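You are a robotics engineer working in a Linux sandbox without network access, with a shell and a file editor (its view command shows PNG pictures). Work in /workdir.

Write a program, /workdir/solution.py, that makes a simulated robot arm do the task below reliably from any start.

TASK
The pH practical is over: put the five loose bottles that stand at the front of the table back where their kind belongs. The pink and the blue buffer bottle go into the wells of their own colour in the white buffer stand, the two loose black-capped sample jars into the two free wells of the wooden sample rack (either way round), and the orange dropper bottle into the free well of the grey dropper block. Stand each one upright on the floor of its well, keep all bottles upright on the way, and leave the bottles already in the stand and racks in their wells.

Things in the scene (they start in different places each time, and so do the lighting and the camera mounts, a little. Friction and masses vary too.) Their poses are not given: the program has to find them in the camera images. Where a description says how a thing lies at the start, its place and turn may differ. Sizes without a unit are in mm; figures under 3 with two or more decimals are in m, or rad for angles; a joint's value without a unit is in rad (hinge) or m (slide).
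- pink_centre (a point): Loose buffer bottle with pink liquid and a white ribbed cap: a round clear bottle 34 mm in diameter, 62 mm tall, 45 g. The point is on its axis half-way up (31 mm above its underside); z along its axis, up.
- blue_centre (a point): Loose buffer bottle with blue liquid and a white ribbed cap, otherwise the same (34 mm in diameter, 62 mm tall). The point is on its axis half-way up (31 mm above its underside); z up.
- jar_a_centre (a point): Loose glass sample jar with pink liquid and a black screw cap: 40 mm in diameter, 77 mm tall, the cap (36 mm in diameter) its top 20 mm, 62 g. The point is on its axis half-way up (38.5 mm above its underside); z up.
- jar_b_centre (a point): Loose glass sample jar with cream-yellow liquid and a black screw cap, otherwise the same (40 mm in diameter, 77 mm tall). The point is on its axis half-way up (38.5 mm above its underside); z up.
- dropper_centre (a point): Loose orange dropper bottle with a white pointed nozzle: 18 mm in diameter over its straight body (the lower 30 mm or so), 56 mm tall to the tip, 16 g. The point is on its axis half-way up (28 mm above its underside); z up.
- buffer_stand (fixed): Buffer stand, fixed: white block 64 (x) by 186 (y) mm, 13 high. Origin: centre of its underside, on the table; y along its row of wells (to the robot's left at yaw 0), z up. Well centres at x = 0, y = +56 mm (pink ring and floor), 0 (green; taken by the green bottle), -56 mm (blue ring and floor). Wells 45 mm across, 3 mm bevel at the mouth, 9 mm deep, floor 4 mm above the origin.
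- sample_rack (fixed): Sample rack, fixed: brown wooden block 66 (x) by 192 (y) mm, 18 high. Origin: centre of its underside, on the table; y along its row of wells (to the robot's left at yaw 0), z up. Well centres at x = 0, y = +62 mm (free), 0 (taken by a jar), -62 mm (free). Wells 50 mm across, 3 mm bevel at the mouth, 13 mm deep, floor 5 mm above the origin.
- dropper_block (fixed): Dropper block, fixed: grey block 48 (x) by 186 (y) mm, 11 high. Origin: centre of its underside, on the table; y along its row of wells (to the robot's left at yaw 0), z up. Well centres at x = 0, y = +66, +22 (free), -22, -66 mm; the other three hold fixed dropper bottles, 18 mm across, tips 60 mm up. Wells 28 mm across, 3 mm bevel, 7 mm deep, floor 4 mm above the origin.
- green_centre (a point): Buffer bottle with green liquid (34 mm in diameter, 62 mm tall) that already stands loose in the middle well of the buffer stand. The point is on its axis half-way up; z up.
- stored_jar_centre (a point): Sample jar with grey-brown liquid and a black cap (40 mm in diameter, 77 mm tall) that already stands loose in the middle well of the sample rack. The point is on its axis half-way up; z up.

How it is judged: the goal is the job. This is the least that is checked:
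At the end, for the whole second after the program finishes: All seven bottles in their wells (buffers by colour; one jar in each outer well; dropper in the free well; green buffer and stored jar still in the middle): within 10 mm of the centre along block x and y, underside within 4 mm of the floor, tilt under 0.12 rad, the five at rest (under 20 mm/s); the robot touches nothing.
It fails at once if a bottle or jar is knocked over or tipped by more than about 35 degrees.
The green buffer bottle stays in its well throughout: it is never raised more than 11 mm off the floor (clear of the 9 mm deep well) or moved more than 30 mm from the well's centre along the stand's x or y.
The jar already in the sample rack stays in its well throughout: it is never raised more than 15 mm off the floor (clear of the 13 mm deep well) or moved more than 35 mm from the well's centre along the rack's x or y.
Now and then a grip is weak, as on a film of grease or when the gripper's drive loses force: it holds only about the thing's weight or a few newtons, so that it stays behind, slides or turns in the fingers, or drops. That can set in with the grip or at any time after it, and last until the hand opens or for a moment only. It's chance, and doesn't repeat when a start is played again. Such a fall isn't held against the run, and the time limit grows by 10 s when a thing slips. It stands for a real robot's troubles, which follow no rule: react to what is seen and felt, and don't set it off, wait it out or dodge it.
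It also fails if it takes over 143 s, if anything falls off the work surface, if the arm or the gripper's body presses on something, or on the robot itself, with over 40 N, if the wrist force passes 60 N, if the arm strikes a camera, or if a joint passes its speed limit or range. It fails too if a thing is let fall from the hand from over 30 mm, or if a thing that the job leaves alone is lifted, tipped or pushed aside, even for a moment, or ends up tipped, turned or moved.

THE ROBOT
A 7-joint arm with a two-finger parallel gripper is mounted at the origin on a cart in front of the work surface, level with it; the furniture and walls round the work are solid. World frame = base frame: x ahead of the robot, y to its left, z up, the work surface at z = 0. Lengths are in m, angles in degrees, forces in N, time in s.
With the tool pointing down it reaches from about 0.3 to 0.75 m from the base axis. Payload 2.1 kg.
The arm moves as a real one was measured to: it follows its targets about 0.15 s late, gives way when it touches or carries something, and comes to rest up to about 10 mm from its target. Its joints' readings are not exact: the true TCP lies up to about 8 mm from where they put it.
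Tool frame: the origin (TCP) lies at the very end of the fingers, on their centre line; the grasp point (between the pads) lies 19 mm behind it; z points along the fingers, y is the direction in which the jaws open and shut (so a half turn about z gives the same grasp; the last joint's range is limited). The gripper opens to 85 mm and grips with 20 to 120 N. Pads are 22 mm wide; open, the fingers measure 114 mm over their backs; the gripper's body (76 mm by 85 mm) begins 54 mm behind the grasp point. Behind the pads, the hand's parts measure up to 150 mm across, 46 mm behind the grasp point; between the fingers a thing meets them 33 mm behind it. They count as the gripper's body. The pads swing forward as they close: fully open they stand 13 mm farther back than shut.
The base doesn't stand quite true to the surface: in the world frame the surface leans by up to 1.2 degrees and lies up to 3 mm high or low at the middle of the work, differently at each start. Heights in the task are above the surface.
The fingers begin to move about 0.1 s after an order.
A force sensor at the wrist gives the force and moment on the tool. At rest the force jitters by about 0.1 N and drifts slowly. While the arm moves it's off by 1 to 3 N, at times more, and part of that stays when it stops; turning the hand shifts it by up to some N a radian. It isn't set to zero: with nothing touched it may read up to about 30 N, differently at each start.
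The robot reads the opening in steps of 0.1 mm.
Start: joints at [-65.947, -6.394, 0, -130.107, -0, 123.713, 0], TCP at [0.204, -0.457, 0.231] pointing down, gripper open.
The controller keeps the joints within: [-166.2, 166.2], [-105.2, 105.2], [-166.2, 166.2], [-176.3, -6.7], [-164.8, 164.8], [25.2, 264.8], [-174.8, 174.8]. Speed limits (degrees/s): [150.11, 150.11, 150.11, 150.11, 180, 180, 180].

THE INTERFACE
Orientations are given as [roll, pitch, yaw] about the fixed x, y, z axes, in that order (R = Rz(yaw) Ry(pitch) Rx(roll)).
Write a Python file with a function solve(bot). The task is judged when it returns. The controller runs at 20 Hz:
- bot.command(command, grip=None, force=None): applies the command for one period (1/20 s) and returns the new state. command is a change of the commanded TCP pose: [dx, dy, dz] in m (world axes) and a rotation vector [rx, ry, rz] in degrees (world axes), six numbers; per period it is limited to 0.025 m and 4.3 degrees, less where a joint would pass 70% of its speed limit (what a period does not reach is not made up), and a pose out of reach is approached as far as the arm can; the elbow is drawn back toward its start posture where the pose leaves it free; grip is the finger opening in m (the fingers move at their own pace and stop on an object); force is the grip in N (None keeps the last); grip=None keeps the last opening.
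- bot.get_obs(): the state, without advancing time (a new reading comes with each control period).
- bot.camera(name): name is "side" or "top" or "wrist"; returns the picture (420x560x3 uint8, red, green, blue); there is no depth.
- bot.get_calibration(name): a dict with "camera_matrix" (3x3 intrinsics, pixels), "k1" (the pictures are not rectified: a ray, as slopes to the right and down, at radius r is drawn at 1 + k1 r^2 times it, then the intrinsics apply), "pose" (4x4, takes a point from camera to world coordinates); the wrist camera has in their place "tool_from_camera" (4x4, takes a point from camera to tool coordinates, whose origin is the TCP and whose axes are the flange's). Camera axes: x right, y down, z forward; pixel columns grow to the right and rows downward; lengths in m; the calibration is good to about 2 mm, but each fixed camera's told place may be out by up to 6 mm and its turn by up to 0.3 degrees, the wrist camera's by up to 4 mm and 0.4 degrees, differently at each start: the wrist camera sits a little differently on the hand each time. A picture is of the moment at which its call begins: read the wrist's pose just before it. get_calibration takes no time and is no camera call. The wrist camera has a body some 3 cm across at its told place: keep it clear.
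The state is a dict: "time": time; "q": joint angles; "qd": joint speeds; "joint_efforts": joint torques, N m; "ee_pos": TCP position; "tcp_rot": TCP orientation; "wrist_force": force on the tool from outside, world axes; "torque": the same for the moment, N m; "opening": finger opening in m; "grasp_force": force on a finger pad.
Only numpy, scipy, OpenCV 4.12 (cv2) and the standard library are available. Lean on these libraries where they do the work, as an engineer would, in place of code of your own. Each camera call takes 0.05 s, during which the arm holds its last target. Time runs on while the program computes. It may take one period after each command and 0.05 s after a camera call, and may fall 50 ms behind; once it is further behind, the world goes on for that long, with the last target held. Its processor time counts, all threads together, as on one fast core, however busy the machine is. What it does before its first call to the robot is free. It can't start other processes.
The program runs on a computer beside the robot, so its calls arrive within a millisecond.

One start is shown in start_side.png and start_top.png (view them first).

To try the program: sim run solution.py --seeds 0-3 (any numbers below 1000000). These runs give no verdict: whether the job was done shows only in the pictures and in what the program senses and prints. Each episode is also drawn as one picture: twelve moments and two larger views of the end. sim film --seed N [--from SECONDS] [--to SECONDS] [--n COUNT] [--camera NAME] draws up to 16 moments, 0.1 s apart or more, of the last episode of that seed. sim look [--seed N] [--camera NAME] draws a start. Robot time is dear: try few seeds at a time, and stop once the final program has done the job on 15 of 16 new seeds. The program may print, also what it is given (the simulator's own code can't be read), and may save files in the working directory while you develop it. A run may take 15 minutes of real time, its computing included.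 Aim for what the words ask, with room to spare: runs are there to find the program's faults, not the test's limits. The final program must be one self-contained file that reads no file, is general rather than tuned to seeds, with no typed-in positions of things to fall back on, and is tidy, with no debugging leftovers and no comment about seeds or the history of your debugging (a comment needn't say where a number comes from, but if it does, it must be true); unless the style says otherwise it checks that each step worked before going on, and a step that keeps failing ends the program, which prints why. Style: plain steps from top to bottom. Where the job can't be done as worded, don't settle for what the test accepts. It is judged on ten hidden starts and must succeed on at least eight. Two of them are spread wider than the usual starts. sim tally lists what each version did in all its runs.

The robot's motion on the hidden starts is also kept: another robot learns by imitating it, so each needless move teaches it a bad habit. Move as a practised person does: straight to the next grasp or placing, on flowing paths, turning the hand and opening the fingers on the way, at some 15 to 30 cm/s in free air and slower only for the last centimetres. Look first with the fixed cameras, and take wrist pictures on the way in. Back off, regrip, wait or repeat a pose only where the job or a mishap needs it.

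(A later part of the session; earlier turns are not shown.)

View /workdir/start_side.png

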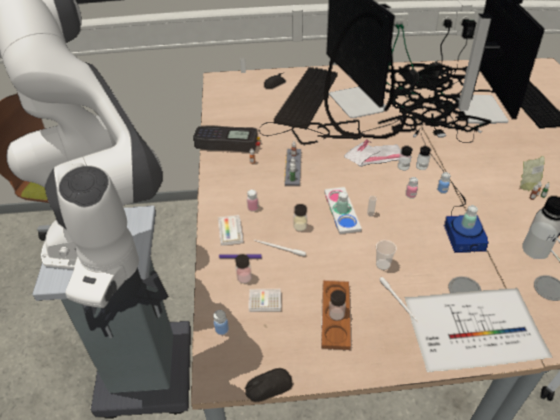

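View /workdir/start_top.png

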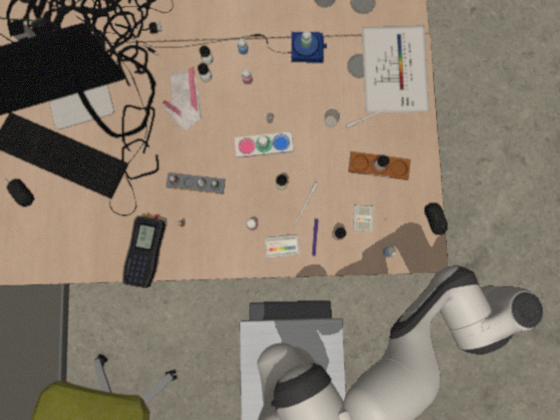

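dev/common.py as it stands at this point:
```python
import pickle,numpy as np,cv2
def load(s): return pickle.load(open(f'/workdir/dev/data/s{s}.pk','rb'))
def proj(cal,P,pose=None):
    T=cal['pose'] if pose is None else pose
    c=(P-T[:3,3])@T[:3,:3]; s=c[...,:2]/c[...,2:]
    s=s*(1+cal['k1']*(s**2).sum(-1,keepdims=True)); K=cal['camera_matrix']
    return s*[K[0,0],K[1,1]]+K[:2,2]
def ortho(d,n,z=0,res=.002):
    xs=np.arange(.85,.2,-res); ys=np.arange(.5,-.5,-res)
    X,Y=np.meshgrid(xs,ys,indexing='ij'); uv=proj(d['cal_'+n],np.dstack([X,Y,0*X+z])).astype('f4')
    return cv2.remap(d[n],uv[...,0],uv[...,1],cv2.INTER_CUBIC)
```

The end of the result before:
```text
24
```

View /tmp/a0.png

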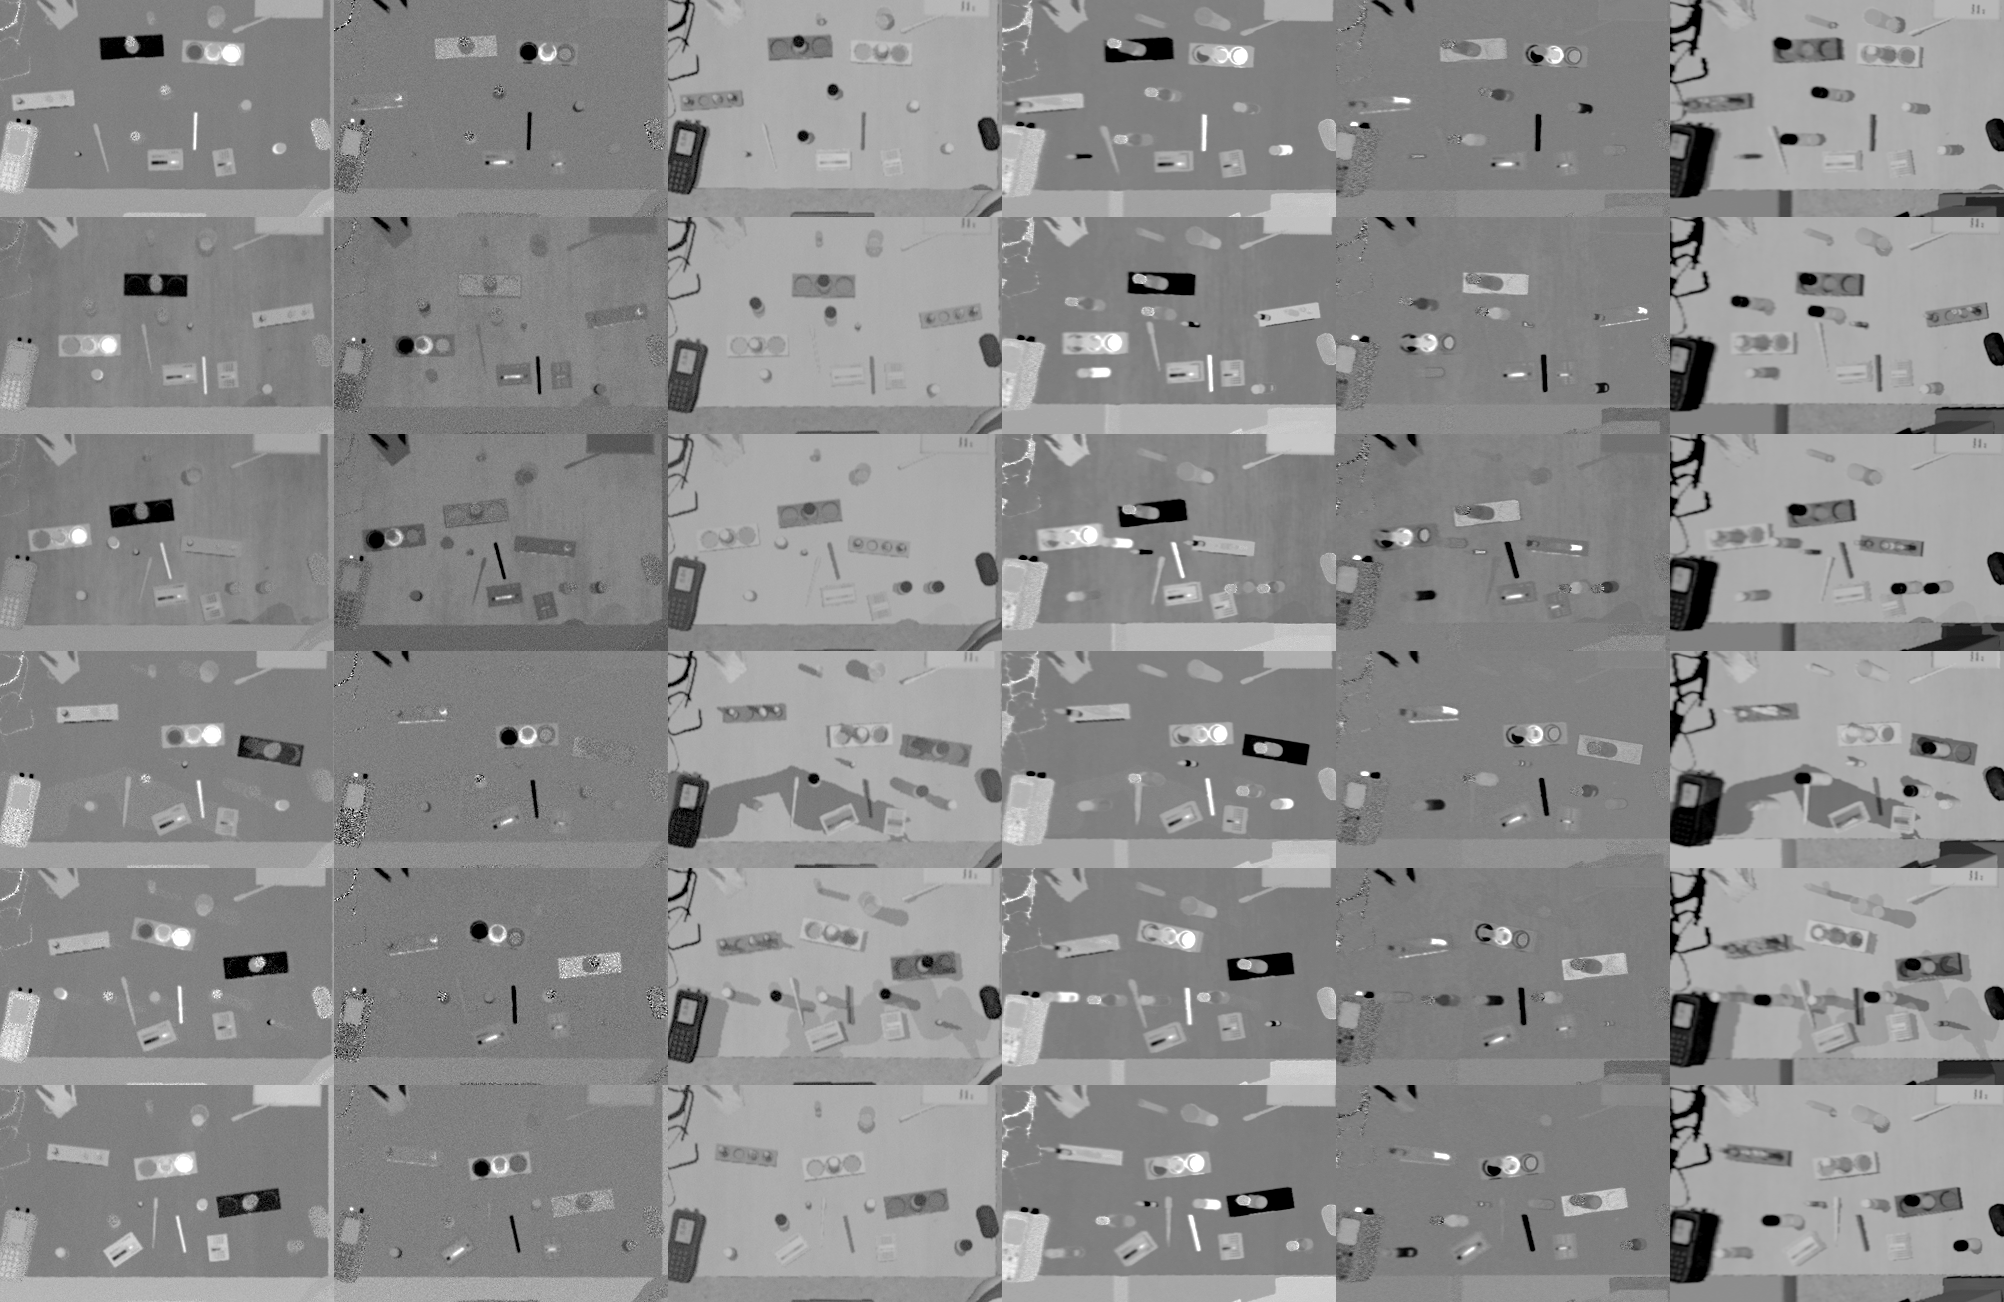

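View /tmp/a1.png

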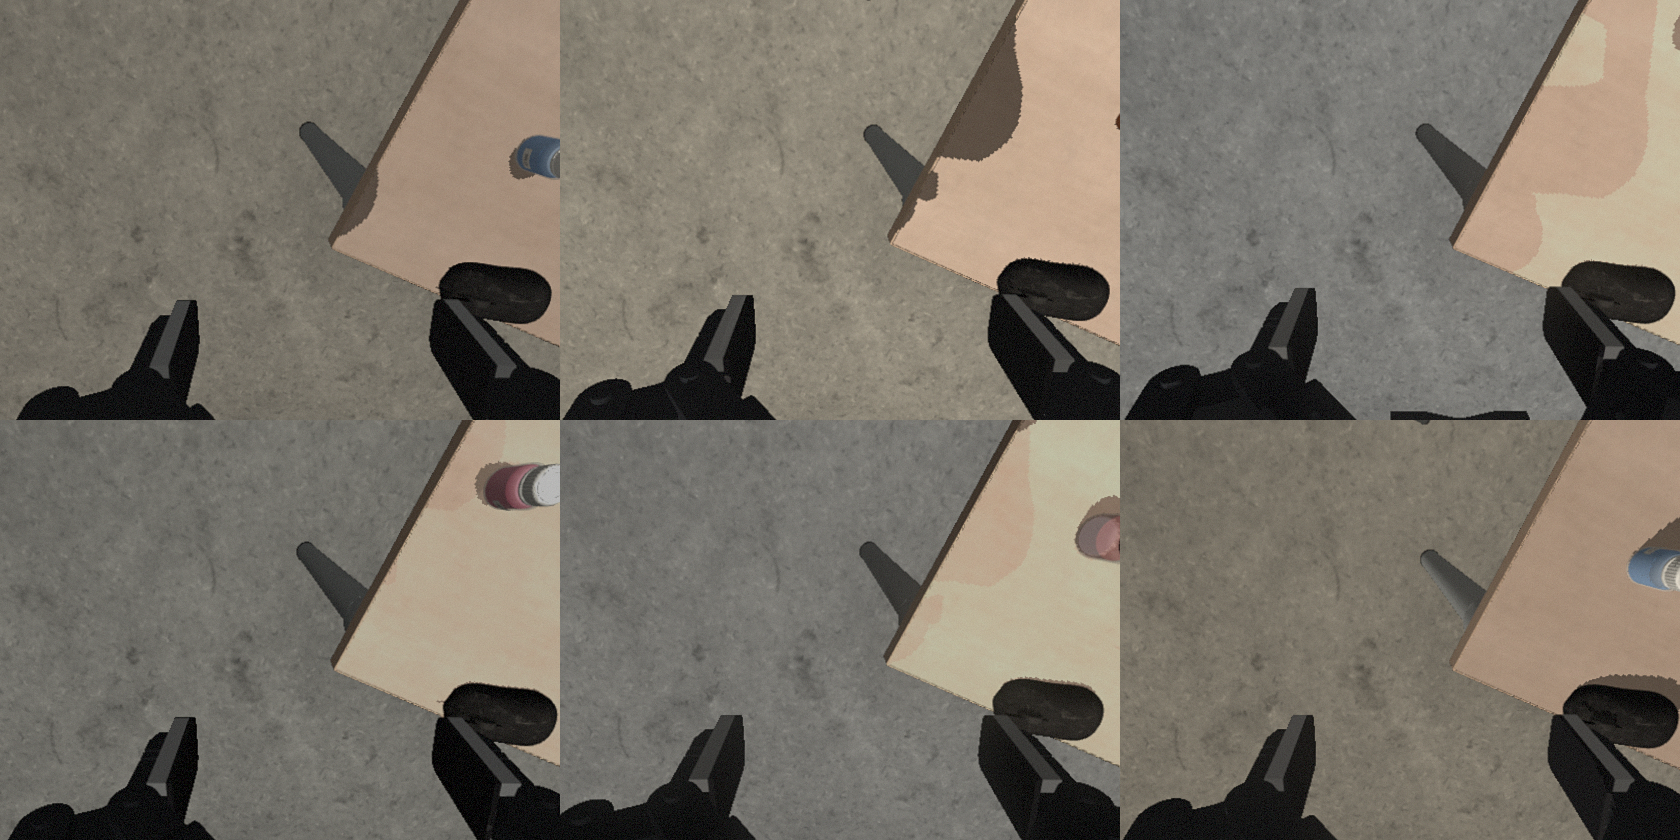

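```bash
cd /workdir/dev; cat > p1.py <<'E'
"""Put five loose bottles back into the wells of their stand, rack and block."""
from dataclasses import dataclass

import cv2
import numpy as np
from scipy import ndimage, optimize
from scipy.interpolate import BPoly
from scipy.spatial.transform import Rotation

cv2.setNumThreads(1)
MM = 0.001


# ---------------------------------------------------------------- pictures

class View:
    """One picture with the calibration and camera pose it was taken with."""

    def __init__(self, image, calibration, pose):
        self.image, self.pose = image, pose
        self.matrix, self.k1 = calibration["camera_matrix"], calibration["k1"]

    def project(self, points):
        local = (points - self.pose[:3, 3]) @ self.pose[:3, :3]
        slope = local[..., :2] / np.maximum(local[..., 2:], 0.01)
        square = np.minimum((slope ** 2).sum(-1, keepdims=True), 1.5)
        return slope * (1 + self.k1 * square) * self.matrix.diagonal()[:2] + self.matrix[:2, 2]


def sample(image, pixels):
    """Interpolate an image at a two-dimensional array of (column, row) places."""
    return cv2.remap(image, pixels.astype(np.float32), None, cv2.INTER_LINEAR,
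                     borderMode=cv2.BORDER_REPLICATE)


def tones(image):
    """Blueness, greenness and brightness on a log scale; shadows change only the last."""
    mix = np.float32([[-1, 0, 1], [-0.5, 1, -0.5], [1 / 3, 1 / 3, 1 / 3]])
    return cv2.transform(cv2.log(image.astype(np.float32) + 8), mix)


def ramp(value, zero, one):
    return np.clip((value - zero) / (one - zero), 0, 1)


def turn(yaw):
    return Rotation.from_euler("z", yaw).as_matrix()


# ---------------------------------------------------------------- fixed cameras

CELL = 2.5 * MM
GRID = np.stack(np.meshgrid(np.arange(0.2, 0.84, CELL), np.arange(-0.58, 0.58, CELL), indexing="ij"), -1)
IN_REACH = (np.linalg.norm(GRID, axis=-1) > 0.27) & (np.linalg.norm(GRID, axis=-1) < 0.78)


class Plan:
    """A fixed camera's tones, relative to the table's, as maps of level planes."""

    def __init__(self, bot, name):
        calibration = bot.get_calibration(name)
        self.view = View(bot.camera(name), calibration, calibration["pose"])
        self.tones = tones(cv2.GaussianBlur(self.view.image, (0, 0), 0.6))
        self.tones -= np.median(self.at(0)[IN_REACH][::7], axis=0)

    def at(self, height):
        coarse = np.dstack([GRID, np.full(GRID.shape[:2], height)])
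        return sample(self.tones, self.view.project(coarse))


def smooth(values, radius):
    return cv2.GaussianBlur(values, (0, 0), radius / 2 / CELL)


def spread(values, radius):
    size = 2 * round(radius / CELL) + 1
    return cv2.dilate(values, cv2.getStructuringElement(cv2.MORPH_ELLIPSE, (size, size)))


def spot(values, inner, outer, sides=None):
    """By how much a round patch exceeds its surroundings in all but two of eight directions."""
    soft = smooth(values, 4 * MM)
    angles = np.arange(8) * np.pi / 4
    around = [np.roll(soft, np.round(outer / CELL * np.array([np.cos(a), np.sin(a)])).astype(int), (0, 1))
              for a in angles]
    return smooth(values, inner) - np.sort(around, axis=0)[-3]


def stripe(values, inner, outer):
    """By how much a patch exceeds what lies to both sides of it as the side camera sees it."""
    soft, step = smooth(values, inner), round(outer / CELL)
    return soft - (np.roll(soft, step, 0) + np.roll(soft, -step, 0)) / 2


@dataclass
class Holder:
    name: str
    size: tuple        # x, y, height
    wells: tuple       # their places along y
    radius: float      # of a well
    floor: float
    tone: tuple        # of the block, against the table
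    marks: tuple       # (y, radius, tone) of what stands out on it from above
    place: np.ndarray = None
    yaw: float = 0.0

    def well(self, y):
        return self.place + turn(self.yaw) @ [0, y, self.floor]

    def covers(self, points, margin):
        local = (points - self.place[:2]) @ turn(self.yaw)[:2, :2]
        return (np.abs(local) < np.array(self.size[:2]) / 2 + margin).all(-1)


def make_holders():
    stand = Holder("buffer stand", (0.064, 0.186, 0.013), (0.056, 0, -0.056), 0.0225, 0.004, (0.3, 0, 0.1),
                   ((0.056, 0.025, (-0.1, -0.5, -0.2)), (0, 0.025, (0.4, 0.15, -0.2)),
                    (-0.056, 0.025, (1.1, 0.05, -0.3))))
    rack = Holder("sample rack", (0.066, 0.192, 0.018), (0.062, 0, -0.062), 0.025, 0.005, (-0.7, 0.05, -0.6),
                  ((0, 0.022, (0.1, 0, -1.0)),))
    block = Holder("dropper block", (0.048, 0.186, 0.011), (0.066, 0.022, -0.022, -0.066), 0.014, 0.004,
                   (0.3, 0, -0.45), ())
    return stand, rack, block


def find_holder(holder, top, others):
    """Match a drawing of the holder against the view from above, at every likely turn."""
    weights = np.float32([1, 1, 0.4])
    plan = np.clip(top.at(holder.size[2]), -1.2, 1.2) * weights
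    allowed = IN_REACH.copy()
    for other in others:
        allowed &= ~other.covers(GRID, 20 * MM)
    reach = 48
    offsets = (np.stack(np.mgrid[-reach:reach + 1, -reach:reach + 1], -1) * CELL)

    def match(yaw, part):
        local = offsets @ turn(yaw)[:2, :2]
        outside = (np.abs(local) - np.array(holder.size[:2]) / 2).max(-1)
        drawing = ramp(outside, CELL, -CELL)[..., None] * holder.tone
        for y, radius, tone in holder.marks:
            drawing[np.linalg.norm(local - [0, y], axis=-1) < radius] = tone
        mask = (outside < 15 * MM).astype(np.float32)
        drawing = (drawing - drawing[mask > 0].mean(0)) * mask[..., None] * weights
        drawing = (drawing / np.linalg.norm(drawing)).astype(np.float32)
        product = sum(cv2.filter2D(part[..., c], -1, drawing[..., c]) for c in range(3))
        energy = cv2.filter2D((part ** 2).sum(-1), -1, mask)
        return product / np.sqrt(energy + 10)

    yaws = np.radians(np.arange(-48, 49, 12))
    scores = np.array([match(yaw, plan) * allowed for yaw in yaws])
    best, i, j = np.unravel_index(scores.argmax(), scores.shape)
    near = np.s_[max(i - 56, 0):i + 57, max(j - 56, 0):j + 57]
    yaws = yaws[best] + np.radians(np.arange(-7.5, 8, 1.5))
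    scores = np.array([match(yaw, plan[near]) for yaw in yaws])
    best, i, j = np.unravel_index(scores.argmax(), scores.shape)
    holder.place, holder.yaw = np.append(GRID[near][i, j], 0.0), yaws[best]
    return scores.max()


def bottle_scores(top, side):
    """For each kind, a map of how well both fixed cameras agree that one stands there."""
    def blue(t): return ramp(t[..., 0], 0.35, 0.8) * ramp(t[..., 1], -0.2, -0.08)
    def pink(t): return ramp(t[..., 1], -0.05, -0.2) * ramp(t[..., 0], 0.5, 0.3)
    def orange(t): return ramp(t[..., 0], -0.1, -0.7)
    slack = 14 * MM
    above, body = top.at(0.058), side.at(0.02)
    cap = ramp(spot(above[..., 0] - 0.7 * above[..., 1], 10 * MM, 24 * MM), 0, 0.2)
    side_cap = ramp(smooth(side.at(0.057)[..., 0], 8 * MM), 0.03, 0.2)
    scores = {name: cap * spread(side_cap * ramp(stripe(colour(body), 12 * MM, 26 * MM), 0, 0.6), slack)
              for name, colour in (("blue", blue), ("pink", pink))}
    dark = ramp(spot(-top.at(0.075)[..., 2], 16 * MM, 26 * MM), 0, 1.2)
    side_dark = ramp(stripe(-side.at(0.07)[..., 2], 12 * MM, 28 * MM), 0, 1)
    side_dark = np.maximum(side_dark, 0.6 * ramp(smooth(side.at(0.07)[..., 2], 12 * MM), -0.7, -1.3))
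    scores["jar"] = dark * spread(side_dark * ramp(smooth(body[..., 2], 12 * MM), -1.1, -0.7), slack)
    above = top.at(0.03)
    speck = ramp(spot(np.linalg.norm(above * np.float32([1, 1, 0.5]), axis=-1), 9 * MM, 19 * MM), 0, 0.25)
    scores["dropper"] = speck * spread(ramp(stripe(orange(side.at(0.017)), 9 * MM, 16 * MM), 0, 0.6), slack)
    return scores
E
cat > t1.py <<'E'
import sys,time; from common import load
from p1 import *
class B:
    def __init__(s,d): s.d=d
    def camera(s,n): return s.d[n]
    def get_calibration(s,n): return s.d['cal_'+n]
ims=[]
for s in range(24):
    b=B(load(s)); t=time.process_time()
    top,side=Plan(b,'top'),Plan(b,'side'); H=make_holders(); o=[]
    for i,h in enumerate(H): o.append('%.2f'%find_holder(h,top,H[:i]))
    t1=time.process_time()
    sc=bottle_scores(top,side)
    im=cv2.resize(b.d['top'],None,fx=2,fy=2)
    P=lambda p:tuple(int(v) for v in top.view.project(np.array(p))*2+.5)
    ok=IN_REACH.copy()
    for h in H:
        ok&=~h.covers(GRID,.015)
        cv2.polylines(im,[np.array([P(h.place+turn(h.yaw)@(np.array(h.size)*[a/2,c/2,1])) for a,c in((1,1),(1,-1),(-1,-1),(-1,1))])],True,(0,255,0))
    for k,n,col in (('jar',2,(255,255,0)),('blue',1,(0,0,255)),('pink',1,(255,0,255)),('dropper',1,(255,0,0))):
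        m=smooth(sc[k],.005)*ok; o.append(k)
        for i in range(n+1):
            p=GRID[np.unravel_index(m.argmax(),m.shape)]; o.append('%.2f'%m.max())
            near=np.linalg.norm(GRID-p,axis=-1)<.04; m[near]=0
            if i<n: cv2.circle(im,P([*p,.055]),15,col); ok&=~near
    print(s,*o,'t %.2f %.2f'%(t1-t,time.process_time()-t1))
    ims.append(im[200:580,260:900])
for k in range(2): cv2.imwrite(f'/tmp/a{k}.png',np.vstack([np.hstack(ims[i:i+3]) for i in range(12*k,12*k+12,3)])[...,::-1])
print(np.ptp([load(s)['cal_wrist']['tool_from_camera'] for s in range(24)],axis=0))
E
python3 t1.py
```

View /tmp/a0.png

View /tmp/a1.png

```text
0 0.79 0.62 0.61 jar 0.94 0.87 0.26 blue 0.99 0.05 pink 0.94 0.58 dropper 0.93 0.68 t 20.24 0.40
1 0.79 0.64 0.63 jar 0.98 0.92 0.25 blue 0.96 0.10 pink 0.97 0.15 dropper 0.84 0.81 t 19.08 0.45
2 0.78 0.62 0.56 jar 0.95 0.88 0.21 blue 1.00 0.04 pink 0.98 0.62 dropper 0.75 0.70 t 18.23 0.38
3 0.79 0.65 0.61 jar 0.97 0.91 0.23 blue 1.00 0.05 pink 0.99 0.18 dropper 0.73 0.68 t 18.50 0.38
4 0.75 0.63 0.59 jar 0.97 0.97 0.17 blue 0.46 0.03 pink 1.00 0.25 dropper 0.92 0.61 t 18.01 0.43
5 0.73 0.60 0.48 jar 0.93 0.93 0.22 blue 0.85 0.04 pink 1.00 0.82 dropper 0.94 0.74 t 18.49 0.36
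6 0.72 0.60 0.60 jar 0.56 0.54 0.16 blue 1.00 0.05 pink 1.00 0.21 dropper 0.66 0.63 t 21.59 0.44
7 0.73 0.64 0.63 jar 0.95 0.92 0.16 blue 0.53 0.06 pink 1.00 0.28 dropper 0.79 0.68 t 21.95 0.50
8 0.69 0.62 0.57 jar 0.94 0.44 0.16 blue 0.31 0.04 pink 1.00 0.14 dropper 0.90 0.72 t 22.13 0.45
9 0.69 0.59 0.58 jar 0.96 0.92 0.19 blue 0.51 0.06 pink 1.00 0.21 dropper 0.73 0.73 t 19.77 0.40
10 0.78 0.64 0.61 jar 0.45 0.45 0.12 blue 0.34 0.02 pink 0.87 0.08 dropper 0.56 0.27 t 17.57 0.38
11 0.78 0.62 0.55 jar 0.86 0.85 0.17 blue 0.65 0.02 pink 0.98 0.05 dropper 0.59 0.35 t 20.26 0.50
12 0.71 0.63 0.63 jar 0.99 0.93 0.29 blue 1.00 0.09 pink 1.00 0.59 dropper 0.77 0.75 t 19.45 0.43
13 0.78 0.61 0.60 jar 0.61 0.59 0.23 blue 1.00 0.04 pink 0.96 0.18 dropper 0.76 0.43 t 19.05 0.38
14 0.79 0.63 0.63 jar 0.96 0.85 0.30 blue 1.00 0.12 pink 0.98 0.38 dropper 0.75 0.45 t 20.04 0.44
15 0.78 0.59 0.39 jar 0.60 0.56 0.18 blue 1.00 0.04 pink 1.00 0.14 dropper 0.71 0.67 t 20.12 0.42
16 0.72 0.61 0.60 jar 0.97 0.94 0.20 blue 1.00 0.06 pink 1.00 0.43 dropper 0.92 0.89 t 19.48 0.42
17 0.70 0.63 0.60 jar 0.56 0.56 0.19 blue 1.00 0.07 pink 1.00 0.11 dropper 0.69 0.65 t 19.66 0.46
18 0.79 0.63 0.61 jar 0.95 0.90 0.18 blue 1.00 0.07 pink 0.98 0.75 dropper 0.87 0.66 t 22.01 0.35
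19 0.74 0.64 0.63 jar 0.67 0.59 0.18 blue 1.00 0.05 pink 1.00 0.17 dropper 0.76 0.44 t 18.54 0.39
20 0.78 0.54 0.61 jar 0.86 0.35 0.20 blue 0.94 0.08 pink 0.97 0.24 dropper 0.73 0.55 t 17.89 0.36
21 0.74 0.61 0.60 jar 0.55 0.49 0.24 blue 0.94 0.09 pink 1.00 0.07 dropper 0.80 0.47 t 17.53 0.39
22 0.73 0.62 0.56 jar 0.87 0.86 0.13 blue 0.24 0.03 pink 1.00 0.12 dropper 0.73 0.72 t 17.44 0.38
23 0.80 0.62 0.60 jar 0.90 0.82 0.27 blue 1.00 0.08 pink 0.94 0.75 dropper 0.83 0.70 t 17.82 0.36
[[1.33010261e-15 1.33226763e-15 1.05471187e-15 1.33831996e-05]
 [1.88737914e-15 1.22932941e-15 9.83107096e-16 8.82746518e-06]
 [8.44749346e-16 9.99200722e-16 1.44328993e-15 1.05547760e-05]
 [0.00000000e+00 0.00000000e+00 0.00000000e+00 0.00000000e+00]]
```

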